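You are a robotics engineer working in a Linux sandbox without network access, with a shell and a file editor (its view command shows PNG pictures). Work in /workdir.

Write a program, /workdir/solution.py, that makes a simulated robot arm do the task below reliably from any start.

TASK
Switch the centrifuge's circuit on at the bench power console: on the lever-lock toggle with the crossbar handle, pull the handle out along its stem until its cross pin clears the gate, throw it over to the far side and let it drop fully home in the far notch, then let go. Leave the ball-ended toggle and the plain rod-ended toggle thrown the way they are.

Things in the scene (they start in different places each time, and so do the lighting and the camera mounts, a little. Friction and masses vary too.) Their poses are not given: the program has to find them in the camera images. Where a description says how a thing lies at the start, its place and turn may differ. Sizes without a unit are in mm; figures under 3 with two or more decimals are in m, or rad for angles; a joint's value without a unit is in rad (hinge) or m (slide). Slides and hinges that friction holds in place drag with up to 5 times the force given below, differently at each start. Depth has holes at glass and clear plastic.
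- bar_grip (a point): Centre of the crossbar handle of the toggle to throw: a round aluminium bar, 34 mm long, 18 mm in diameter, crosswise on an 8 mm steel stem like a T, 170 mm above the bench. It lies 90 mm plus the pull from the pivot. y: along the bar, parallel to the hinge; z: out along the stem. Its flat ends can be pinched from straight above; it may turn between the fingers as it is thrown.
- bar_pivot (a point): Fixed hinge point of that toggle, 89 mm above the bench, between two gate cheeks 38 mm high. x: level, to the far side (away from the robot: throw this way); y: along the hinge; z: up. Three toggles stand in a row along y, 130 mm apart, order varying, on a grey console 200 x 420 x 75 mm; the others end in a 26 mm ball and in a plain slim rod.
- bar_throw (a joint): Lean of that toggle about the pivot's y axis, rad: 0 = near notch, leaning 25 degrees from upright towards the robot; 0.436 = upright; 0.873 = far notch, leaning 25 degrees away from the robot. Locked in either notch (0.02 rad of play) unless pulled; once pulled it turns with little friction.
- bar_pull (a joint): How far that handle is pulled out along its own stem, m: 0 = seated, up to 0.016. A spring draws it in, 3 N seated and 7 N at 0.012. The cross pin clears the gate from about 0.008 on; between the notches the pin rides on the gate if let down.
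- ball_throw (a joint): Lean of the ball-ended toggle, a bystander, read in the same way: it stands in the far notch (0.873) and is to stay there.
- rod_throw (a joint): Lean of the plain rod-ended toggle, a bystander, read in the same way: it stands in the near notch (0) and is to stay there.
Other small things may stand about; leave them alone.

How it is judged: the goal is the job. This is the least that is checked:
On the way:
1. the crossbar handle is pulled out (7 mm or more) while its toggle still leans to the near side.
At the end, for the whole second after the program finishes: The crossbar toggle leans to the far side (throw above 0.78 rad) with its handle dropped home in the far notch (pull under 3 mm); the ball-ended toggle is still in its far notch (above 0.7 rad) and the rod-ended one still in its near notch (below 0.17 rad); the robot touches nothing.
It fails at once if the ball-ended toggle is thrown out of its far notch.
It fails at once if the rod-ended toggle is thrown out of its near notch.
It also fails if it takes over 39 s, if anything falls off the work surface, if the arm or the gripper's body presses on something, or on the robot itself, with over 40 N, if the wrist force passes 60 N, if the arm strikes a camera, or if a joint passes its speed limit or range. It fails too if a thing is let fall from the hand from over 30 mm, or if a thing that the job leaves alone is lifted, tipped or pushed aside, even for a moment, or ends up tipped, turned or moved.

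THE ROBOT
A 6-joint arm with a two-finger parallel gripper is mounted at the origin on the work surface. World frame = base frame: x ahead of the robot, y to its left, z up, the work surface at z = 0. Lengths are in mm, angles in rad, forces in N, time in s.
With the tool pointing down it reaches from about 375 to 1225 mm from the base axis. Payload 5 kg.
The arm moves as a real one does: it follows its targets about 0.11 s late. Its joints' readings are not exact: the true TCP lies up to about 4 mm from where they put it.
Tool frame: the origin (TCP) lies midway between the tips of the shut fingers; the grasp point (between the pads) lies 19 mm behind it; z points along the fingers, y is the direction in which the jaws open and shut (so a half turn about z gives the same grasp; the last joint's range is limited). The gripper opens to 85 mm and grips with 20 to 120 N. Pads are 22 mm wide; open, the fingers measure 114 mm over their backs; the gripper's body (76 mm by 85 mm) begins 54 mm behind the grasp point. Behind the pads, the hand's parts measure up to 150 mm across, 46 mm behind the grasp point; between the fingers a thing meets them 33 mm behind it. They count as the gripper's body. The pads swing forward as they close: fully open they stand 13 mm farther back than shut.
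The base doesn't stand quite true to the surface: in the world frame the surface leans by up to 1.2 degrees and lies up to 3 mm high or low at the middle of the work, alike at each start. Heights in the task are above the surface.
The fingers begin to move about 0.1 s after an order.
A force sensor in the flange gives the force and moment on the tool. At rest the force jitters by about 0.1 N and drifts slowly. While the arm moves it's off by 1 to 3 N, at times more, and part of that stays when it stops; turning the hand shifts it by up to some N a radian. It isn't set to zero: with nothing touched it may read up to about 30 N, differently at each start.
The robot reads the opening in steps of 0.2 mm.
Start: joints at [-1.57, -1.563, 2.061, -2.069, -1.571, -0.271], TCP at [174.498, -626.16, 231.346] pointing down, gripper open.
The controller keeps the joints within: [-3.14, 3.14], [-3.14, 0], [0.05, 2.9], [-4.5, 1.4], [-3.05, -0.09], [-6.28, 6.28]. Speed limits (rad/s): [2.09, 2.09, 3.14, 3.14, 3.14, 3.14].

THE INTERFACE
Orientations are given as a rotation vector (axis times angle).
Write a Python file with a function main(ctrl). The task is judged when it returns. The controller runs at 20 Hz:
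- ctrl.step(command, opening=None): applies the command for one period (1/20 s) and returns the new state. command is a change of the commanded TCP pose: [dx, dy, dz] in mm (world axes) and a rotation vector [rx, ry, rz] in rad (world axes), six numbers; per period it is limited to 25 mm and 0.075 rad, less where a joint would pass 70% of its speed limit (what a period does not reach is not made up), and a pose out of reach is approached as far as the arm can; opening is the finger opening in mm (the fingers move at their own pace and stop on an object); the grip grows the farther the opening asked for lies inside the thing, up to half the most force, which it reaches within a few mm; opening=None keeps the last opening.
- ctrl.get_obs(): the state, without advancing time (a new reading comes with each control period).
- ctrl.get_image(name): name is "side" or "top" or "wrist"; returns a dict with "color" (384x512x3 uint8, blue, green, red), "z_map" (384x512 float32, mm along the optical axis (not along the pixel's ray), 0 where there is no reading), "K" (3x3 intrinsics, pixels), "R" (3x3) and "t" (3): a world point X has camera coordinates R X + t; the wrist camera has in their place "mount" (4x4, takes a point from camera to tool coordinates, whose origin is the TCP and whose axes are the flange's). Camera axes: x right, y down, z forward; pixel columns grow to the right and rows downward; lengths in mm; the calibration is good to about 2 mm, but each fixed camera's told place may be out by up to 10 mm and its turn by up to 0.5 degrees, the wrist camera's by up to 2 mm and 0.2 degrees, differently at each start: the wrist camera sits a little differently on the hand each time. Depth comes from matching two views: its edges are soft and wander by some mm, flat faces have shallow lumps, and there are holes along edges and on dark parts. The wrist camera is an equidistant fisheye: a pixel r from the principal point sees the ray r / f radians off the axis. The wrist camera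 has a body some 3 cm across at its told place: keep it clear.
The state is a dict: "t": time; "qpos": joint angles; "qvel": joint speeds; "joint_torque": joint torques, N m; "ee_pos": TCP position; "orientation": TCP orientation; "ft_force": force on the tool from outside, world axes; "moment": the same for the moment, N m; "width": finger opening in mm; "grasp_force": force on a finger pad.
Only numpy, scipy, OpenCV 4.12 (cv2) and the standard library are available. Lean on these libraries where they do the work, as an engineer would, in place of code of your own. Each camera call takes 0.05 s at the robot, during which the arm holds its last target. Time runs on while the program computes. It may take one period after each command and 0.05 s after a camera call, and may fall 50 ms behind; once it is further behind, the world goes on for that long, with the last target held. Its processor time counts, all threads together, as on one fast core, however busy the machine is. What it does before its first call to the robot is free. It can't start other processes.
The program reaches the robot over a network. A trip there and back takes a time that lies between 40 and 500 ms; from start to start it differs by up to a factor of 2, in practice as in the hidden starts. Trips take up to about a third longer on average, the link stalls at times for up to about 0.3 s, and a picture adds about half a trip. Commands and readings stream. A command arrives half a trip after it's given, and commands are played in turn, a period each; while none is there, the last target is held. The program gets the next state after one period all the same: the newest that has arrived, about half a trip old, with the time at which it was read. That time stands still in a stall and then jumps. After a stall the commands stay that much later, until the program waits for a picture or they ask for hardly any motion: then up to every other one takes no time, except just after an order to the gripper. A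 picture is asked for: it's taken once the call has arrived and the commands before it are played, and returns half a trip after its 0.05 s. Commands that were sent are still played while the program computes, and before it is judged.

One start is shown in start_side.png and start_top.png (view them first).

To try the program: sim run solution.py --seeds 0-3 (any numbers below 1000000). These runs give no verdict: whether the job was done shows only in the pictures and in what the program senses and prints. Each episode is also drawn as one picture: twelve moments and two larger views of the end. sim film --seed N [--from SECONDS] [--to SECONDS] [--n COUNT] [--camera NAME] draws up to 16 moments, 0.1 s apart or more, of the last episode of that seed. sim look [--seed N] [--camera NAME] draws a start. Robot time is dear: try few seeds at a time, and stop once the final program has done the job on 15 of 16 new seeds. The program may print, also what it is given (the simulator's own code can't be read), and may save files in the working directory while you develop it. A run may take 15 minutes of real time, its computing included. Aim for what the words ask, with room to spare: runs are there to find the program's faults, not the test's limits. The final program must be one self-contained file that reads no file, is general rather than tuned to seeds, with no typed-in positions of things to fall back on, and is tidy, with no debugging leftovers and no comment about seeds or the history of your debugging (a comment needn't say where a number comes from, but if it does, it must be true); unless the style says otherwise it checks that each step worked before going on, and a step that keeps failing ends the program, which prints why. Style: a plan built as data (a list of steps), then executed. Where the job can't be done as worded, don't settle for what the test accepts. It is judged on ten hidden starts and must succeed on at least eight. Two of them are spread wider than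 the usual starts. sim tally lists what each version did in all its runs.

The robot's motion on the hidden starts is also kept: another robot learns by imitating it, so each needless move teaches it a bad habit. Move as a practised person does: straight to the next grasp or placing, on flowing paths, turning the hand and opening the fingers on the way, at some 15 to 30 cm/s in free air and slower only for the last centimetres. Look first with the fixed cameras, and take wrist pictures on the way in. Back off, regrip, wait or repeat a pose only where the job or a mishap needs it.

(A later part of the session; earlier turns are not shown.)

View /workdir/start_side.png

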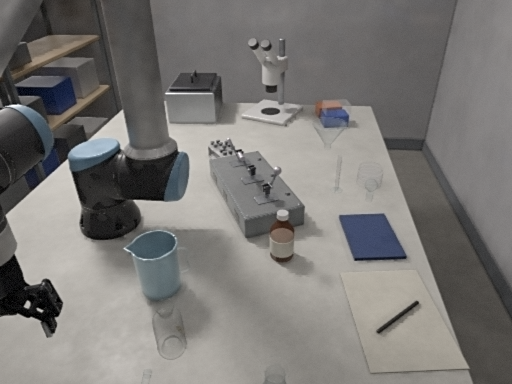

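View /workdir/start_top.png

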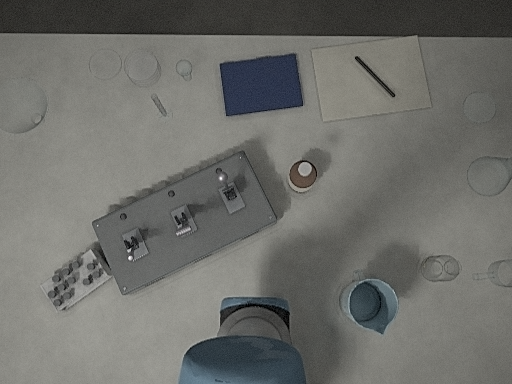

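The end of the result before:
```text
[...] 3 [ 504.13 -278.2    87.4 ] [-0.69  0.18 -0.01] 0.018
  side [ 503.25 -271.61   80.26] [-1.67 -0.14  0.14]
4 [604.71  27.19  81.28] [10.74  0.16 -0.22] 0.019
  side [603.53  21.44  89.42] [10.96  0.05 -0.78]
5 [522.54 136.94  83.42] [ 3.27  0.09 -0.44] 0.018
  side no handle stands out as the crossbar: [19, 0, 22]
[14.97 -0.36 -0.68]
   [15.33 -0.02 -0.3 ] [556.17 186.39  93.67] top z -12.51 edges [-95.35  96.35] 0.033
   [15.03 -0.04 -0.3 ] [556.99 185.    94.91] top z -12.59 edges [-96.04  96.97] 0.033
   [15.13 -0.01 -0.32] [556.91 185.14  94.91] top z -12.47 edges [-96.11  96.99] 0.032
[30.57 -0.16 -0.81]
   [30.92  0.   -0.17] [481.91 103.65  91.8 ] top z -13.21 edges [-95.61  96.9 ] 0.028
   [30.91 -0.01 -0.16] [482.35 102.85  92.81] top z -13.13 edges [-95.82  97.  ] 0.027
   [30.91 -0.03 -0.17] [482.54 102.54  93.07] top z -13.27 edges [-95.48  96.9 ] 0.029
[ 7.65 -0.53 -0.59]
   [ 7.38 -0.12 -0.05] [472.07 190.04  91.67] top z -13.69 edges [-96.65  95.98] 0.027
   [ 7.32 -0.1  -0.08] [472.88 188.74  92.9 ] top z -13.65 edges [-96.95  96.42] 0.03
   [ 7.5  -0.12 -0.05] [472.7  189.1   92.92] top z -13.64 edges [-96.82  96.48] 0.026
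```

```bash
cd /workdir; cat > tail.txt <<'E'

_main=main
def main(ctrl):
    import pickle
    log=[];ims=[]
    class W:
        def get_obs(s):return ctrl.get_obs()
        def get_image(s,n):
            im=ctrl.get_image(n);ims.append((n,im,ctrl.get_obs()));return im
        def step(s,c,o=None):
            st=ctrl.step(c,o);log.append((cur[0],job.arm.position+c[:3],st,job.arm.force_zero));return st
    cur=['']
    def wrap(st):
        a=st.action
        def f(job,**k):cur[0]=st.name;a(job,**k)
        st.action=f
    for st in PLAN:wrap(st)
    job=Job(Arm(W()));print(execute(PLAN,job))
    name='data/r_%d.pkl'%int(abs(ims[0][1]['t'][0]*1000));print(name)
    pickle.dump(dict(log=log,ims=ims,o=job.pivot.origin,ax=job.pivot.axes),open(name,'wb'))
E
cat > show.py <<'E'
import pickle,sys,numpy as np,solution as S
np.set_printoptions(precision=1,suppress=True,floatmode='fixed')
d=pickle.load(open(sys.argv[1],'rb'));F=S.Frame(d['o'],d['ax'])
for n,p,s,z in d['log']:
    if n=='swing over':continue
    b=F.to_local(s['ee_pos'])+[0,0,S.PAD_OFFSET];th,pu=S.bar_joints(b);ct,cp=S.bar_joints(F.to_local(p)+[0,0,S.PAD_OFFSET]);f=(s['ft_force']-z)@F.axes;e=S.stem_direction(th)
    print(f"{s['t']:.2f} {n:10s} cmd {ct:.3f} {cp:5.1f} act {th:.3f} {pu:5.1f} y{b[1]:5.1f} Fr {f@e:5.1f} Ft {f@[e[2],0,-e[0]]:5.1f} Fy {f[1]:5.1f} w {s['width']:.1f} g {s['grasp_force']:.0f}")
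E
cat solution.py tail.txt > dev.py; sim run dev.py --seeds 0-1; python3 show.py data/r_11487.pkl
```

```text
seed 0: ran (17.91 s)
  peaks (forces smoothed over 0.04 s; joint_speed as a share of its limit): {'wrist_N': 14.36, 'joint_speed': 0.23}
  printed:
    crossbar seen at throw 0.847 rad, pull 3.1 mm
    step 'inspect' failed: the handle is not home in the far notch
    crossbar seen at throw 0.868 rad, pull 3.1 mm
    step 'inspect' failed: the handle is not home in the far notch
    crossbar seen at throw 0.873 rad, pull 2.1 mm
    True
    data/r_11487.pkl
seed 1: ran (9.92 s)
  peaks (forces smoothed over 0.04 s; joint_speed as a share of its limit): {'wrist_N': 18.12, 'joint_speed': 0.24}
  printed:
    crossbar seen at throw 0.848 rad, pull 3.0 mm
    True
    data/r_14231.pkl
seed 0 drawn, picture: /workdir/pics/film_11_0.png
seed 1 drawn, picture: /workdir/pics/film_11_1.png
2 run
4.43 straddle   cmd 0.243  72.0 act 0.243  72.3 y -1.0 Fr   0.2 Ft   0.3 Fy   0.2 w 59.9 g 0
4.48 straddle   cmd 0.240  71.2 act 0.243  72.2 y -1.0 Fr   0.5 Ft   0.5 Fy  -0.0 w 59.9 g 0
4.53 straddle   cmd 0.232  69.2 act 0.243  72.1 y -1.0 Fr   0.6 Ft   0.6 Fy  -0.1 w 59.9 g 0
4.59 straddle   cmd 0.220  65.8 act 0.242  71.6 y -1.0 Fr   0.8 Ft   0.9 Fy  -0.2 w 59.9 g 0
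4.63 straddle   cmd 0.204  60.9 act 0.239  70.9 y -1.0 Fr   1.2 Ft   0.9 Fy   0.0 w 59.9 g 0
4.67 straddle   cmd 0.184  54.6 act 0.234  69.4 y -0.9 Fr   1.2 Ft   0.8 Fy  -0.2 w 59.9 g 0
4.73 straddle   cmd 0.163  47.1 act 0.222  65.8 y -0.8 Fr   1.9 Ft   1.3 Fy  -0.6 w 59.9 g 0
4.78 straddle   cmd 0.141  39.1 act 0.208  61.2 y -0.6 Fr   1.5 Ft   0.3 Fy  -0.4 w 59.9 g 0
4.83 straddle   cmd 0.118  31.2 act 0.190  55.3 y -0.4 Fr   1.0 Ft   0.8 Fy  -0.2 w 59.9 g 0
4.89 straddle   cmd 0.096  23.8 act 0.167  47.1 y -0.2 Fr   1.2 Ft   1.0 Fy  -0.1 w 59.9 g 0
4.93 straddle   cmd 0.075  17.6 act 0.149  40.8 y -0.1 Fr   0.7 Ft   1.5 Fy   0.7 w 59.9 g 0
4.99 straddle   cmd 0.057  12.8 act 0.123  31.9 y -0.1 Fr   0.3 Ft   1.5 Fy  -0.3 w 59.9 g 0
5.04 straddle   cmd 0.044   9.5 act 0.100  24.8 y -0.0 Fr  -0.1 Ft   0.5 Fy  -0.7 w 59.9 g 0
5.09 straddle   cmd 0.033   7.0 act 0.079  18.7 y  0.0 Fr  -0.8 Ft  -0.3 Fy   0.1 w 59.9 g 0
5.13 straddle   cmd 0.023   4.8 act 0.064  14.7 y  0.0 Fr  -0.6 Ft  -0.7 Fy  -0.3 w 59.9 g 0
5.18 straddle   cmd 0.014   2.7 act 0.048  10.8 y  0.0 Fr   0.2 Ft  -0.3 Fy  -1.1 w 59.9 g 0
5.24 straddle   cmd 0.006   1.1 act 0.034   7.5 y  0.0 Fr   0.3 Ft   0.9 Fy  -0.6 w 59.9 g 0
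5.28 straddle   cmd 0.001   0.2 act 0.026   5.5 y  0.0 Fr  -0.0 Ft   0.8 Fy  -0.6 w 59.9 g 0
5.33 straddle   cmd -0.000   0.0 act 0.016   3.4 y  0.0 Fr  -0.2 Ft   0.4 Fy   0.1 w 59.9 g 0
5.38 pinch      cmd -0.000   0.0 act 0.008   1.8 y  0.0 Fr   0.5 Ft   1.0 Fy   0.3 w 59.9 g 0
5.43 pinch      cmd -0.000   0.0 act 0.003   0.8 y  0.0 Fr   0.3 Ft   0.5 Fy  -0.5 w 59.9 g 0
5.48 pinch      cmd -0.000   0.0 act 0.000   0.3 y  0.0 Fr   0.5 Ft   0.7 Fy  -0.4 w 59.9 g 0
5.53 pinch      cmd -0.000   0.0 act -0.000   0.1 y  0.0 Fr   0.2 Ft   0.7 Fy  -0.6 w 55.3 g 0
5.58 pinch      cmd -0.000   0.0 act -0.000   0.0 y  0.0 Fr   0.5 Ft   0.7 Fy  -0.4 w 48.0 g 0
5.63 pinch      cmd -0.000   0.0 act -0.000   0.0 y  0.0 Fr   0.6 Ft   0.7 Fy  -0.3 w 40.6 g 0
5.68 pinch      cmd -0.000   0.0 act 0.000   0.0 y -0.1 Fr  14.6 Ft  -0.0 Fy  -8.5 w 33.3 g 37
5.73 pull out   cmd -0.000   0.2 act 0.003   0.2 y -0.3 Fr   8.2 Ft  -0.1 Fy  -4.1 w 33.1 g 65
5.78 pull out   cmd -0.000   1.1 act 0.003   0.2 y -0.3 Fr   8.0 Ft   0.2 Fy  -4.2 w 33.1 g 65
5.83 pull out   cmd -0.000   2.9 act 0.003   0.3 y -0.3 Fr   4.5 Ft   0.5 Fy  -4.2 w 33.1 g 65
5.88 pull out   cmd -0.000   5.1 act 0.001   0.5 y -0.3 Fr  -3.9 Ft   1.2 Fy  -5.3 w 33.1 g 64
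5.93 pull out   cmd 0.000   7.4 act -0.000   1.3 y -0.3 Fr  -4.5 Ft   1.8 Fy  -5.3 w 33.1 g 63
5.98 pull out   cmd -0.000   9.6 act -0.001   2.8 y -0.3 Fr  -4.5 Ft   1.8 Fy  -4.7 w 33.1 g 63
6.03 pull out   cmd 0.000  11.4 act -0.001   4.7 y -0.3 Fr  -5.6 Ft   1.4 Fy  -4.6 w 33.1 g 63
6.08 pull out   cmd -0.000  12.3 act -0.001   6.8 y -0.3 Fr  -6.8 Ft   1.1 Fy  -4.0 w 33.1 g 63
6.12 pull out   cmd -0.000  12.5 act -0.001   8.5 y -0.2 Fr  -6.9 Ft   0.9 Fy  -4.6 w 33.1 g 63
6.18 pull out   cmd -0.000  12.5 act -0.001  10.5 y -0.2 Fr  -6.8 Ft   1.1 Fy  -4.7 w 33.1 g 63
6.23 throw over cmd 0.002  12.5 act -0.001  11.6 y -0.2 Fr  -7.4 Ft   0.7 Fy  -5.2 w 33.1 g 63
6.28 throw over cmd 0.012  12.5 act -0.001  12.1 y -0.2 Fr  -8.0 Ft   0.7 Fy  -4.7 w 33.1 g 63
6.34 throw over cmd 0.031  12.5 act 0.000  12.3 y -0.2 Fr  -8.2 Ft   0.4 Fy  -4.8 w 33.1 g 63
6.39 throw over cmd 0.054  12.5 act 0.003  12.3 y -0.1 Fr  -7.7 Ft  -0.5 Fy  -5.1 w 33.1 g 63
6.43 throw over cmd 0.080  12.5 act 0.010  12.3 y -0.1 Fr  -7.4 Ft  -2.1 Fy  -4.8 w 33.1 g 63
6.49 throw over cmd 0.114  12.5 act 0.026  12.2 y -0.1 Fr  -7.3 Ft  -5.3 Fy  -5.1 w 33.1 g 63
6.53 throw over cmd 0.161  12.5 act 0.041  12.1 y -0.1 Fr  -6.8 Ft  -8.1 Fy  -6.1 w 33.1 g 63
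6.58 throw over cmd 0.220  12.5 act 0.063  11.9 y -0.1 Fr  -6.8 Ft  -8.6 Fy  -6.0 w 33.1 g 63
6.63 throw over cmd 0.281  12.5 act 0.096  11.7 y -0.0 Fr  -6.8 Ft  -8.9 Fy  -5.8 w 33.1 g 63
6.68 throw over cmd 0.343  12.5 act 0.141  11.5 y -0.0 Fr  -6.7 Ft  -7.6 Fy  -6.0 w 33.1 g 63
6.73 throw over cmd 0.405  12.5 act 0.195  11.4 y -0.0 Fr  -6.4 Ft  -8.6 Fy  -6.0 w 33.1 g 62
6.78 throw over cmd 0.468  12.5 act 0.255  11.4 y -0.1 Fr  -6.5 Ft  -8.6 Fy  -5.7 w 33.1 g 62
6.84 throw over cmd 0.530  12.5 act 0.326  11.3 y -0.1 Fr  -6.3 Ft  -7.5 Fy  -5.6 w 33.1 g 62
6.88 throw over cmd 0.592  12.5 act 0.379  11.2 y -0.1 Fr  -5.2 Ft  -6.9 Fy  -5.5 w 33.1 g 62
6.93 throw over cmd 0.653  12.5 act 0.441  11.1 y -0.1 Fr  -5.7 Ft  -7.8 Fy  -5.2 w 33.1 g 62
6.99 throw over cmd 0.712  12.5 act 0.514  11.1 y -0.1 Fr  -6.1 Ft  -7.6 Fy  -5.6 w 33.1 g 62
7.03 throw over cmd 0.759  12.5 act 0.566  11.0 y -0.1 Fr  -6.0 Ft  -7.4 Fy  -6.5 w 33.1 g 62
7.08 throw over cmd 0.793  12.5 act 0.628  11.0 y -0.1 Fr  -5.8 Ft  -7.3 Fy  -5.3 w 33.1 g 62
7.13 throw over cmd 0.819  12.5 act 0.685  11.0 y -0.1 Fr  -5.3 Ft  -7.7 Fy  -5.0 w 33.1 g 62
7.18 throw over cmd 0.842  12.5 act 0.733  11.0 y -0.2 Fr  -5.7 Ft  -7.3 Fy  -4.8 w 33.1 g 62
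7.24 throw over cmd 0.861  12.5 act 0.777  11.0 y -0.2 Fr  -6.6 Ft  -6.4 Fy  -5.4 w 33.1 g 62
7.28 throw over cmd 0.871  12.5 act 0.801  11.0 y -0.2 Fr  -6.2 Ft  -7.3 Fy  -5.9 w 33.1 g 62
7.33 throw over cmd 0.873  12.5 act 0.826  11.0 y -0.2 Fr  -6.2 Ft  -7.4 Fy  -6.0 w 33.1 g 62
7.39 throw over cmd 0.873  12.5 act 0.848  11.0 y -0.2 Fr  -5.4 Ft  -7.5 Fy  -5.5 w 33.1 g 62
7.43 let down   cmd 0.873  12.3 act 0.857  11.0 y -0.2 Fr  -6.3 Ft  -7.3 Fy  -5.9 w 33.1 g 62
7.48 let down   cmd 0.873  11.5 act 0.863  11.0 y -0.2 Fr  -6.2 Ft  -6.8 Fy  -6.0 w 33.1 g 62
7.54 let down   cmd 0.873   9.8 act 0.865  11.0 y -0.2 Fr  -5.6 Ft  -7.5 Fy  -5.5 w 33.1 g 62
7.58 let down   cmd 0.873   7.6 act 0.866  10.7 y -0.2 Fr  -5.4 Ft  -7.5 Fy  -5.8 w 33.1 g 62
7.64 let down   cmd 0.873   5.4 act 0.866   9.7 y -0.2 Fr  -5.1 Ft  -8.0 Fy  -5.9 w 33.1 g 62
7.67 let down   cmd 0.873   3.2 act 0.867   8.8 y -0.2 Fr  -4.9 Ft  -8.5 Fy  -5.9 w 33.1 g 62
7.73 let down   cmd 0.873   1.5 act 0.867   6.7 y -0.2 Fr  -4.1 Ft  -8.0 Fy  -5.7 w 33.1 g 62
7.78 let down   cmd 0.873   0.7 act 0.867   4.7 y -0.2 Fr  -3.6 Ft  -7.3 Fy  -5.9 w 33.1 g 63
7.83 let down   cmd 0.873   0.5 act 0.867   2.8 y -0.3 Fr  -2.5 Ft  -8.0 Fy  -6.5 w 33.1 g 63
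7.88 let go     cmd 0.873   0.5 act 0.867   1.2 y -0.3 Fr   8.4 Ft  -9.7 Fy  -6.4 w 33.1 g 64
7.94 let go     cmd 0.873   0.5 act 0.871   1.1 y -0.4 Fr   9.1 Ft  -9.0 Fy  -4.8 w 33.1 g 64
7.98 let go     cmd 0.873   0.5 act 0.872   1.1 y -0.4 Fr   9.3 Ft  -8.9 Fy  -4.8 w 33.1 g 64
8.03 let go     cmd 0.873   0.5 act 0.872   0.8 y -0.3 Fr   0.7 Ft   0.3 Fy  -0.2 w 37.7 g 0
8.08 let go     cmd 0.873   0.5 act 0.873   0.6 y -0.1 Fr   1.3 Ft   0.7 Fy   0.0 w 45.1 g 0
8.13 rise       cmd 0.872   0.7 act 0.873   0.5 y -0.0 Fr  -0.2 Ft   0.0 Fy  -0.2 w 52.4 g 0
8.18 rise       cmd 0.867   1.7 act 0.873   0.5 y -0.0 Fr   0.1 Ft  -0.1 Fy  -0.2 w 59.1 g 0
8.24 rise       cmd 0.856   4.0 act 0.872   0.6 y -0.0 Fr  -0.2 Ft  -0.3 Fy  -0.1 w 59.9 g 0
8.28 rise       cmd 0.839   7.8 act 0.870   0.9 y  0.0 Fr  -0.6 Ft  -0.0 Fy  -0.1 w 59.9 g 0
8.34 rise       cmd 0.816  13.1 act 0.863   2.2 y  0.0 Fr  -0.5 Ft  -0.8 Fy  -0.6 w 59.9 g 0
8.38 rise       cmd 0.791  20.1 act 0.853   4.0 y  0.0 Fr  -1.3 Ft  -0.7 Fy  -0.0 w 59.9 g 0
8.43 rise       cmd 0.765  28.5 act 0.837   7.5 y  0.0 Fr  -1.9 Ft  -0.6 Fy  -0.7 w 59.9 g 0
8.48 rise       cmd 0.741  37.7 act 0.817  12.5 y  0.0 Fr  -1.2 Ft  -0.4 Fy  -0.6 w 59.9 g 0
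8.53 rise       cmd 0.720  46.8 act 0.793  19.0 y  0.0 Fr  -2.1 Ft   0.6 Fy   0.8 w 59.9 g 0
8.58 rise       cmd 0.703  55.4 act 0.769  26.9 y  0.0 Fr  -2.3 Ft   0.2 Fy  -0.2 w 59.9 g 0
8.63 rise       cmd 0.690  62.7 act 0.746  35.6 y -0.0 Fr  -1.9 Ft  -0.3 Fy  -1.5 w 59.9 g 0
8.68 rise       cmd 0.680  68.3 act 0.725  44.5 y -0.0 Fr  -1.5 Ft  -0.4 Fy  -0.8 w 59.9 g 0
8.73 rise       cmd 0.674  72.3 act 0.709  52.9 y -0.0 Fr   0.6 Ft   0.5 Fy  -0.2 w 59.9 g 0
8.79 rise       cmd 0.671  74.7 act 0.694  61.4 y -0.0 Fr   0.2 Ft  -0.0 Fy  -0.3 w 59.9 g 0
8.83 rise       cmd 0.669  75.8 act 0.686  66.3 y -0.1 Fr  -0.4 Ft  -0.8 Fy  -0.0 w 59.9 g 0
8.88 rise       cmd 0.669  76.0 act 0.679  70.7 y -0.1 Fr  -0.4 Ft  -0.7 Fy   0.0 w 59.9 g 0
9.17 straddle   cmd 0.669  75.8 act 0.669  76.1 y -0.0 Fr  -0.2 Ft   0.1 Fy  -0.1 w 59.9 g 0
9.22 straddle   cmd 0.670  74.7 act 0.669  76.0 y -0.0 Fr  -0.2 Ft  -0.0 Fy  -0.2 w 59.9 g 0
9.28 straddle   cmd 0.673  72.2 act 0.669  75.9 y -0.0 Fr   0.5 Ft   0.0 Fy   0.1 w 59.9 g 0
9.32 straddle   cmd 0.678  67.9 act 0.670  75.5 y -0.0 Fr   0.7 Ft   0.4 Fy   0.2 w 59.9 g 0
9.38 straddle   cmd 0.687  61.9 act 0.672  73.8 y -0.1 Fr   1.0 Ft   0.5 Fy   0.2 w 59.9 g 0
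9.43 straddle   cmd 0.699  54.4 act 0.675  71.6 y -0.2 Fr   1.4 Ft  -0.2 Fy   0.3 w 59.9 g 0
9.45 straddle   cmd 0.714  46.0 act 0.677  69.9 y -0.3 Fr   1.8 Ft   0.1 Fy   0.3 w 59.9 g 0
9.53 straddle   cmd 0.733  37.4 act 0.688  62.5 y -0.5 Fr   1.3 Ft   0.3 Fy   0.4 w 59.9 g 0
9.57 straddle   cmd 0.754  29.1 act 0.699  55.7 y -0.6 Fr   0.3 Ft   0.9 Fy   0.2 w 59.9 g 0
9.62 straddle   cmd 0.776  21.9 act 0.710  48.8 y -0.7 Fr   1.9 Ft   1.3 Fy   0.0 w 59.9 g 0
9.68 straddle   cmd 0.794  16.3 act 0.726  41.6 y -0.8 Fr   2.1 Ft   0.4 Fy  -0.9 w 59.9 g 0
9.72 straddle   cmd 0.809  12.2 act 0.744  33.8 y -0.8 Fr  -0.1 Ft   0.5 Fy  -0.0 w 59.9 g 0
9.78 straddle   cmd 0.820   9.4 act 0.763  26.4 y -0.8 Fr  -0.0 Ft   0.6 Fy   0.1 w 59.9 g 0
9.83 straddle   cmd 0.830   7.0 act 0.784  19.1 y -0.8 Fr   0.3 Ft   0.8 Fy   0.5 w 59.9 g 0
9.88 straddle   cmd 0.840   4.8 act 0.797  15.2 y -0.8 Fr   0.0 Ft   0.1 Fy   0.3 w 59.9 g 0
9.93 straddle   cmd 0.848   3.0 act 0.811  11.4 y -0.8 Fr   0.2 Ft   0.5 Fy   0.3 w 59.9 g 0
9.98 straddle   cmd 0.853   2.1 act 0.824   8.1 y -0.8 Fr  -0.2 Ft  -0.0 Fy   0.5 w 59.9 g 0
10.03 straddle   cmd 0.854   1.8 act 0.833   6.1 y -0.8 Fr  -0.7 Ft   0.6 Fy   1.2 w 59.9 g 0
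10.07 pinch      cmd 0.854   1.8 act 0.842   4.2 y -0.8 Fr   0.3 Ft   0.6 Fy   0.9 w 59.9 g 0
10.12 pinch      cmd 0.854   1.8 act 0.848   2.9 y -0.8 Fr   0.5 Ft   1.2 Fy   0.9 w 59.9 g 0
10.17 pinch      cmd 0.854   1.8 act 0.850   2.2 y -0.8 Fr   0.6 Ft   0.7 Fy   0.7 w 59.9 g 0
10.22 pinch      cmd 0.854   1.8 act 0.853   1.9 y -0.8 Fr   0.6 Ft   0.4 Fy   0.3 w 57.5 g 0
10.28 pinch      cmd 0.854   1.8 act 0.853   1.8 y -0.8 Fr   0.7 Ft   0.8 Fy   0.0 w 49.3 g 0
10.32 pinch      cmd 0.854   1.8 act 0.854   1.8 y -0.8 Fr   0.8 Ft   0.5 Fy   0.1 w 43.1 g 0
10.38 pinch      cmd 0.854   1.8 act 0.854   1.8 y -0.8 Fr   0.9 Ft   0.5 Fy  -0.0 w 35.5 g 0
10.43 pinch      cmd 0.854   1.8 act 0.855   2.1 y -1.0 Fr   2.2 Ft   0.0 Fy  -1.5 w 32.9 g 65
10.47 pull out   cmd 0.854   2.0 act 0.855   2.1 y -1.0 Fr   2.6 Ft   0.1 Fy  -1.6 w 32.9 g 65
10.53 pull out   cmd 0.854   3.0 act 0.855   2.1 y -1.0 Fr   2.5 Ft   0.1 Fy  -1.4 w 32.9 g 65
10.57 pull out   cmd 0.854   4.9 act 0.855   2.1 y -1.0 Fr   2.0 Ft   0.2 Fy  -1.5 w 32.9 g 65
10.63 pull out   cmd 0.854   7.2 act 0.854   2.2 y -0.9 Fr  -1.7 Ft   1.0 Fy  -2.7 w 32.9 g 64
10.68 pull out   cmd 0.854   9.5 act 0.852   2.5 y -0.9 Fr  -3.5 Ft   1.2 Fy  -3.5 w 32.9 g 64
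10.73 pull out   cmd 0.854  11.4 act 0.852   4.0 y -0.8 Fr  -4.5 Ft   1.4 Fy  -4.7 w 32.9 g 64
10.78 pull out   cmd 0.854  12.3 act 0.852   5.5 y -0.7 Fr  -4.9 Ft   0.6 Fy  -5.3 w 32.9 g 64
10.82 pull out   cmd 0.854  12.5 act 0.852   7.6 y -0.6 Fr  -5.6 Ft   1.0 Fy  -6.8 w 32.9 g 64
10.88 pull out   cmd 0.854  12.5 act 0.852   9.8 y -0.5 Fr  -5.7 Ft   1.2 Fy  -6.9 w 32.9 g 64
10.93 throw over cmd 0.855  12.5 act 0.852  10.8 y -0.5 Fr  -6.9 Ft   1.6 Fy  -7.5 w 32.9 g 64
10.97 throw over cmd 0.860  12.5 act 0.852  11.4 y -0.4 Fr  -7.0 Ft   1.8 Fy  -7.9 w 32.9 g 64
11.03 throw over cmd 0.867  12.5 act 0.852  11.7 y -0.4 Fr  -7.3 Ft   1.7 Fy  -8.0 w 32.9 g 64
11.07 throw over cmd 0.872  12.5 act 0.853  11.8 y -0.4 Fr  -7.5 Ft   0.7 Fy  -7.9 w 32.9 g 64
11.12 throw over cmd 0.873  12.5 act 0.856  11.8 y -0.4 Fr  -7.1 Ft  -0.2 Fy  -8.3 w 32.9 g 64
11.18 let down   cmd 0.873  12.3 act 0.862  11.7 y -0.4 Fr  -7.3 Ft  -1.1 Fy  -8.0 w 32.9 g 64
11.23 let down   cmd 0.873  11.5 act 0.865  11.6 y -0.4 Fr  -7.0 Ft  -1.9 Fy  -7.8 w 32.9 g 64
11.28 let down   cmd 0.873   9.8 act 0.867  11.6 y -0.4 Fr  -7.1 Ft  -2.9 Fy  -8.0 w 32.9 g 64
11.32 let down   cmd 0.873   7.6 act 0.868  11.4 y -0.4 Fr  -6.9 Ft  -3.2 Fy  -8.1 w 32.9 g 64
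11.38 let down   cmd 0.873   5.4 act 0.869  10.6 y -0.5 Fr  -5.8 Ft  -3.4 Fy  -8.1 w 32.9 g 64
11.43 let down   cmd 0.873   3.2 act 0.869   9.6 y -0.5 Fr  -5.9 Ft  -2.7 Fy  -9.1 w 32.9 g 64
11.48 let down   cmd 0.873   1.5 act 0.870   7.5 y -0.5 Fr  -5.1 Ft  -2.9 Fy  -8.6 w 32.9 g 64
11.53 let down   cmd 0.873   0.7 act 0.870   5.9 y -0.5 Fr  -4.0 Ft  -3.2 Fy  -8.7 w 32.9 g 64
11.57 let down   cmd 0.873   0.5 act 0.870   3.8 y -0.5 Fr  -3.0 Ft  -3.1 Fy  -8.8 w 32.9 g 64
11.62 let down   cmd 0.873   0.5 act 0.869   2.1 y -0.5 Fr   2.7 Ft  -4.9 Fy  -8.8 w 32.9 g 65
11.68 let go     cmd 0.873   0.5 act 0.874   1.9 y -0.6 Fr  10.1 Ft  -5.2 Fy  -7.4 w 32.9 g 66
11.72 let go     cmd 0.873   0.5 act 0.876   1.8 y -0.6 Fr  12.0 Ft  -5.6 Fy  -6.6 w 32.9 g 66
11.78 let go     cmd 0.873   0.5 act 0.876   1.8 y -0.6 Fr  12.2 Ft  -5.8 Fy  -6.4 w 32.9 g 66
11.82 let go     cmd 0.873   0.5 act 0.876   1.8 y -0.6 Fr   1.8 Ft   0.7 Fy  -3.8 w 34.2 g 2
11.88 let go     cmd 0.873   0.5 act 0.874   0.8 y -0.1 Fr   0.2 Ft   0.4 Fy  -0.1 w 43.7 g 0
11.93 rise       cmd 0.872   0.7 act 0.873   0.6 y -0.0 Fr   0.7 Ft   0.5 Fy   0.0 w 51.1 g 0
11.97 rise       cmd 0.867   1.7 act 0.873   0.5 y -0.0 Fr   0.5 Ft   0.5 Fy  -0.1 w 57.3 g 0
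12.03 rise       cmd 0.856   4.0 act 0.873   0.5 y -0.0 Fr   0.2 Ft   0.4 Fy  -0.1 w 59.9 g 0
12.07 rise       cmd 0.839   7.8 act 0.871   0.7 y  0.0 Fr   0.2 Ft   0.7 Fy   0.3 w 59.9 g 0
12.13 rise       cmd 0.816  13.1 act 0.866   1.7 y  0.0 Fr  -0.5 Ft   0.7 Fy   0.2 w 59.9 g 0
12.18 rise       cmd 0.791  20.1 act 0.858   3.2 y  0.0 Fr  -1.4 Ft   0.7 Fy   0.2 w 59.9 g 0
12.22 rise       cmd 0.765  28.5 act 0.843   6.1 y  0.0 Fr  -0.5 Ft   0.3 Fy   0.5 w 59.9 g 0
12.28 rise       cmd 0.741  37.7 act 0.824  10.6 y  0.0 Fr  -1.2 Ft   0.2 Fy   1.5 w 59.9 g 0
12.32 rise       cmd 0.720  46.8 act 0.801  16.7 y  0.0 Fr  -0.9 Ft   0.2 Fy   1.2 w 59.9 g 0
12.38 rise       cmd 0.703  55.4 act 0.777  24.1 y  0.0 Fr  -1.3 Ft   0.2 Fy   0.5 w 59.9 g 0
12.43 rise       cmd 0.690  62.7 act 0.753  32.6 y  0.0 Fr  -0.6 Ft   0.3 Fy   1.1 w 59.9 g 0
12.47 rise       cmd 0.680  68.3 act 0.732  41.5 y -0.0 Fr   0.6 Ft  -0.4 Fy   0.9 w 59.9 g 0
12.53 rise       cmd 0.674  72.3 act 0.714  50.2 y -0.0 Fr   0.2 Ft  -0.2 Fy   1.6 w 59.9 g 0
12.57 rise       cmd 0.671  74.7 act 0.699  58.0 y -0.0 Fr   0.7 Ft   0.3 Fy   1.4 w 59.9 g 0
12.62 rise       cmd 0.669  75.8 act 0.689  64.5 y -0.1 Fr   0.4 Ft  -0.4 Fy   0.6 w 59.9 g 0
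12.68 rise       cmd 0.669  76.0 act 0.681  69.4 y -0.1 Fr   0.4 Ft  -0.5 Fy   0.2 w 59.9 g 0
12.99 straddle   cmd 0.669  75.8 act 0.669  76.0 y -0.0 Fr   0.2 Ft   0.0 Fy  -0.1 w 59.9 g 0
13.04 straddle   cmd 0.671  74.9 act 0.669  76.0 y -0.0 Fr   0.3 Ft   0.1 Fy   0.0 w 59.9 g 0
13.09 straddle   cmd 0.675  72.6 act 0.669  75.9 y -0.0 Fr   0.3 Ft   0.1 Fy   0.2 w 59.9 g 0
13.14 straddle   cmd 0.681  68.9 act 0.670  75.5 y -0.0 Fr   0.7 Ft  -0.1 Fy  -0.3 w 59.9 g 0
13.19 straddle   cmd 0.691  63.6 act 0.672  74.4 y -0.1 Fr   1.3 Ft  -0.3 Fy   0.4 w 59.9 g 0
13.24 straddle   cmd 0.704  56.9 act 0.677  72.1 y -0.2 Fr   0.6 Ft  -0.8 Fy   0.3 w 59.9 g 0
13.29 straddle   cmd 0.720  49.1 act 0.684  68.4 y -0.3 Fr   1.0 Ft  -0.4 Fy  -0.0 w 59.9 g 0
13.34 straddle   cmd 0.739  41.0 act 0.693  63.4 y -0.5 Fr   0.9 Ft  -0.4 Fy   0.3 w 59.9 g 0
13.39 straddle   cmd 0.760  33.0 act 0.704  57.3 y -0.6 Fr   1.3 Ft  -0.3 Fy   0.0 w 59.9 g 0
13.44 straddle   cmd 0.781  25.6 act 0.719  50.5 y -0.7 Fr   1.3 Ft  -1.1 Fy   1.5 w 59.9 g 0
13.48 straddle   cmd 0.802  19.3 act 0.733  44.2 y -0.7 Fr   0.6 Ft  -1.1 Fy   1.2 w 59.9 g 0
13.54 straddle   cmd 0.820  14.6 act 0.755  35.1 y -0.8 Fr  -0.1 Ft   0.2 Fy   1.3 w 59.9 g 0
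13.59 straddle   cmd 0.833  11.2 act 0.775  27.7 y -0.8 Fr  -0.5 Ft   0.4 Fy   0.1 w 59.9 g 0
13.65 straddle   cmd 0.844   8.7 act 0.797  20.4 y -0.8 Fr  -1.2 Ft  -0.5 Fy   0.3 w 59.9 g 0
13.68 straddle   cmd 0.853   6.5 act 0.809  17.2 y -0.8 Fr   0.2 Ft   0.2 Fy   0.2 w 59.9 g 0
13.74 straddle   cmd 0.863   4.5 act 0.826  12.5 y -0.8 Fr   0.1 Ft  -0.4 Fy   0.4 w 59.9 g 0
13.79 straddle   cmd 0.871   2.9 act 0.839   9.5 y -0.8 Fr   0.4 Ft  -1.1 Fy  -0.1 w 59.9 g 0
13.84 straddle   cmd 0.876   2.0 act 0.850   7.1 y -0.8 Fr   0.3 Ft  -1.0 Fy   0.1 w 59.9 g 0
13.89 straddle   cmd 0.877   1.8 act 0.859   5.1 y -0.8 Fr   0.2 Ft  -0.4 Fy   0.8 w 59.9 g 0
13.94 pinch      cmd 0.877   1.8 act 0.867   3.5 y -0.8 Fr  -0.4 Ft  -1.2 Fy   0.6 w 59.9 g 0
14.00 pinch      cmd 0.877   1.8 act 0.872   2.3 y -0.8 Fr   0.6 Ft  -0.5 Fy   0.8 w 59.9 g 0
14.04 pinch      cmd 0.877   1.8 act 0.875   1.9 y -0.8 Fr   0.3 Ft  -0.4 Fy   0.8 w 59.9 g 0
14.09 pinch      cmd 0.877   1.8 act 0.876   1.8 y -0.8 Fr   0.2 Ft  -0.5 Fy   0.6 w 55.3 g 0
14.14 pinch      cmd 0.877   1.8 act 0.876   1.7 y -0.8 Fr   0.2 Ft  -0.3 Fy   0.7 w 48.0 g 0
14.19 pinch      cmd 0.877   1.8 act 0.877   1.7 y -0.8 Fr   0.4 Ft  -0.6 Fy   0.5 w 40.6 g 0
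14.23 pinch      cmd 0.877   1.8 act 0.877   1.7 y -0.8 Fr   1.6 Ft  -0.9 Fy  -1.0 w 34.2 g 1
14.30 pinch      cmd 0.877   1.8 act 0.878   2.0 y -0.9 Fr   2.4 Ft  -0.9 Fy  -1.1 w 32.9 g 65
14.34 pull out   cmd 0.877   2.0 act 0.878   2.0 y -0.9 Fr   2.1 Ft  -1.0 Fy  -1.2 w 32.9 g 65
14.39 pull out   cmd 0.877   2.9 act 0.878   2.0 y -0.9 Fr   2.0 Ft  -0.9 Fy  -1.1 w 32.9 g 65
14.44 pull out   cmd 0.877   4.8 act 0.877   2.0 y -0.9 Fr   0.9 Ft  -0.4 Fy  -1.4 w 32.9 g 65
14.50 pull out   cmd 0.877   7.1 act 0.876   2.2 y -0.9 Fr  -3.7 Ft   0.1 Fy  -2.3 w 32.9 g 64
14.55 pull out   cmd 0.877   9.5 act 0.875   2.9 y -0.8 Fr  -4.7 Ft   0.4 Fy  -3.7 w 32.9 g 64
14.59 pull out   cmd 0.877  11.4 act 0.875   4.2 y -0.7 Fr  -5.3 Ft   1.0 Fy  -4.5 w 32.9 g 64
14.64 pull out   cmd 0.877  12.3 act 0.875   6.2 y -0.7 Fr  -6.0 Ft   0.9 Fy  -5.9 w 32.9 g 64
14.69 pull out   cmd 0.877  12.5 act 0.875   8.2 y -0.6 Fr  -6.3 Ft   0.9 Fy  -6.2 w 32.9 g 64
14.75 pull out   cmd 0.877  12.5 act 0.875  10.2 y -0.5 Fr  -6.6 Ft   0.6 Fy  -7.3 w 32.9 g 64
14.80 throw over cmd 0.876  12.5 act 0.875  11.2 y -0.5 Fr  -6.7 Ft   0.8 Fy  -7.6 w 32.9 g 64
14.84 throw over cmd 0.874  12.5 act 0.875  11.5 y -0.4 Fr  -7.1 Ft   0.7 Fy  -7.7 w 32.9 g 64
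14.89 throw over cmd 0.873  12.5 act 0.874  11.7 y -0.4 Fr  -6.9 Ft   0.9 Fy  -8.0 w 32.9 g 64
14.94 let down   cmd 0.873  12.3 act 0.873  11.8 y -0.4 Fr  -7.3 Ft   1.2 Fy  -8.2 w 32.9 g 64
14.99 let down   cmd 0.873  11.5 act 0.872  11.8 y -0.4 Fr  -7.1 Ft   1.6 Fy  -8.0 w 32.9 g 64
15.05 let down   cmd 0.873   9.8 act 0.872  11.7 y -0.5 Fr  -6.4 Ft   1.5 Fy  -8.2 w 32.9 g 64
15.09 let down   cmd 0.873   7.6 act 0.872  11.5 y -0.5 Fr  -6.2 Ft   1.2 Fy  -7.8 w 32.9 g 64
15.15 let down   cmd 0.873   5.4 act 0.872  10.6 y -0.5 Fr  -6.1 Ft   0.4 Fy  -7.9 w 32.9 g 64
15.19 let down   cmd 0.873   3.2 act 0.872   9.3 y -0.5 Fr  -4.5 Ft   1.0 Fy  -8.1 w 32.9 g 64
15.25 let down   cmd 0.873   1.5 act 0.872   7.2 y -0.5 Fr  -4.4 Ft   0.8 Fy  -8.2 w 32.9 g 64
15.30 let down   cmd 0.873   0.7 act 0.872   5.1 y -0.5 Fr  -4.1 Ft   0.5 Fy  -8.8 w 32.9 g 64
15.35 let down   cmd 0.873   0.5 act 0.872   3.2 y -0.5 Fr  -3.9 Ft   0.7 Fy  -8.9 w 32.9 g 64
15.39 let go     cmd 0.873   0.5 act 0.872   1.9 y -0.5 Fr   4.8 Ft   0.1 Fy  -8.7 w 32.9 g 65
15.45 let go     cmd 0.873   0.5 act 0.876   1.8 y -0.6 Fr   8.1 Ft  -1.0 Fy  -6.5 w 32.9 g 66
15.49 let go     cmd 0.873   0.5 act 0.877   1.8 y -0.6 Fr   8.5 Ft  -1.8 Fy  -6.4 w 32.9 g 66
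15.54 let go     cmd 0.873   0.5 act 0.876   1.3 y -0.4 Fr  -0.1 Ft  -0.7 Fy   0.1 w 37.5 g 0
15.59 let go     cmd 0.873   0.5 act 0.873   0.7 y -0.1 Fr   0.2 Ft  -0.3 Fy  -0.2 w 44.8 g 0
15.64 rise       cmd 0.872   0.7 act 0.873   0.5 y -0.0 Fr   0.2 Ft   0.5 Fy   0.0 w 52.4 g 0
15.69 rise       cmd 0.867   1.7 act 0.873   0.5 y -0.0 Fr   0.2 Ft   0.4 Fy   0.2 w 59.1 g 0
15.74 rise       cmd 0.856   4.0 act 0.872   0.6 y -0.0 Fr   0.2 Ft   0.8 Fy   0.2 w 59.9 g 0
15.79 rise       cmd 0.839   7.8 act 0.870   0.9 y  0.0 Fr  -0.4 Ft   1.1 Fy   0.5 w 59.9 g 0
15.84 rise       cmd 0.816  13.1 act 0.864   1.9 y  0.0 Fr  -0.8 Ft   0.4 Fy   0.7 w 59.9 g 0
15.90 rise       cmd 0.791  20.1 act 0.851   4.5 y  0.0 Fr  -1.3 Ft   0.9 Fy   0.7 w 59.9 g 0
15.94 rise       cmd 0.765  28.5 act 0.837   7.5 y  0.0 Fr  -1.3 Ft   1.0 Fy   0.8 w 59.9 g 0
15.99 rise       cmd 0.741  37.7 act 0.817  12.5 y  0.0 Fr  -1.2 Ft  -0.3 Fy   0.6 w 59.9 g 0
16.04 rise       cmd 0.720  46.8 act 0.793  19.0 y  0.0 Fr  -0.8 Ft   0.6 Fy  -0.6 w 59.9 g 0
16.09 rise       cmd 0.703  55.4 act 0.769  26.9 y  0.0 Fr  -0.7 Ft   0.7 Fy   0.9 w 59.9 g 0
16.14 rise       cmd 0.690  62.7 act 0.746  35.6 y -0.0 Fr  -0.7 Ft   0.8 Fy   0.2 w 59.9 g 0
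16.19 rise       cmd 0.680  68.3 act 0.725  44.5 y -0.0 Fr  -0.4 Ft   0.7 Fy  -0.1 w 59.9 g 0
16.24 rise       cmd 0.674  72.3 act 0.709  52.9 y -0.0 Fr   0.1 Ft   0.4 Fy  -0.2 w 59.9 g 0
16.29 rise       cmd 0.671  74.7 act 0.695  60.3 y -0.1 Fr   0.4 Ft  -0.1 Fy  -0.5 w 59.9 g 0
16.35 rise       cmd 0.669  75.8 act 0.684  67.1 y -0.1 Fr   0.5 Ft  -0.8 Fy  -0.2 w 59.9 g 0
16.39 rise       cmd 0.669  76.0 act 0.679  70.7 y -0.1 Fr   0.3 Ft  -0.9 Fy  -0.1 w 59.9 g 0
```

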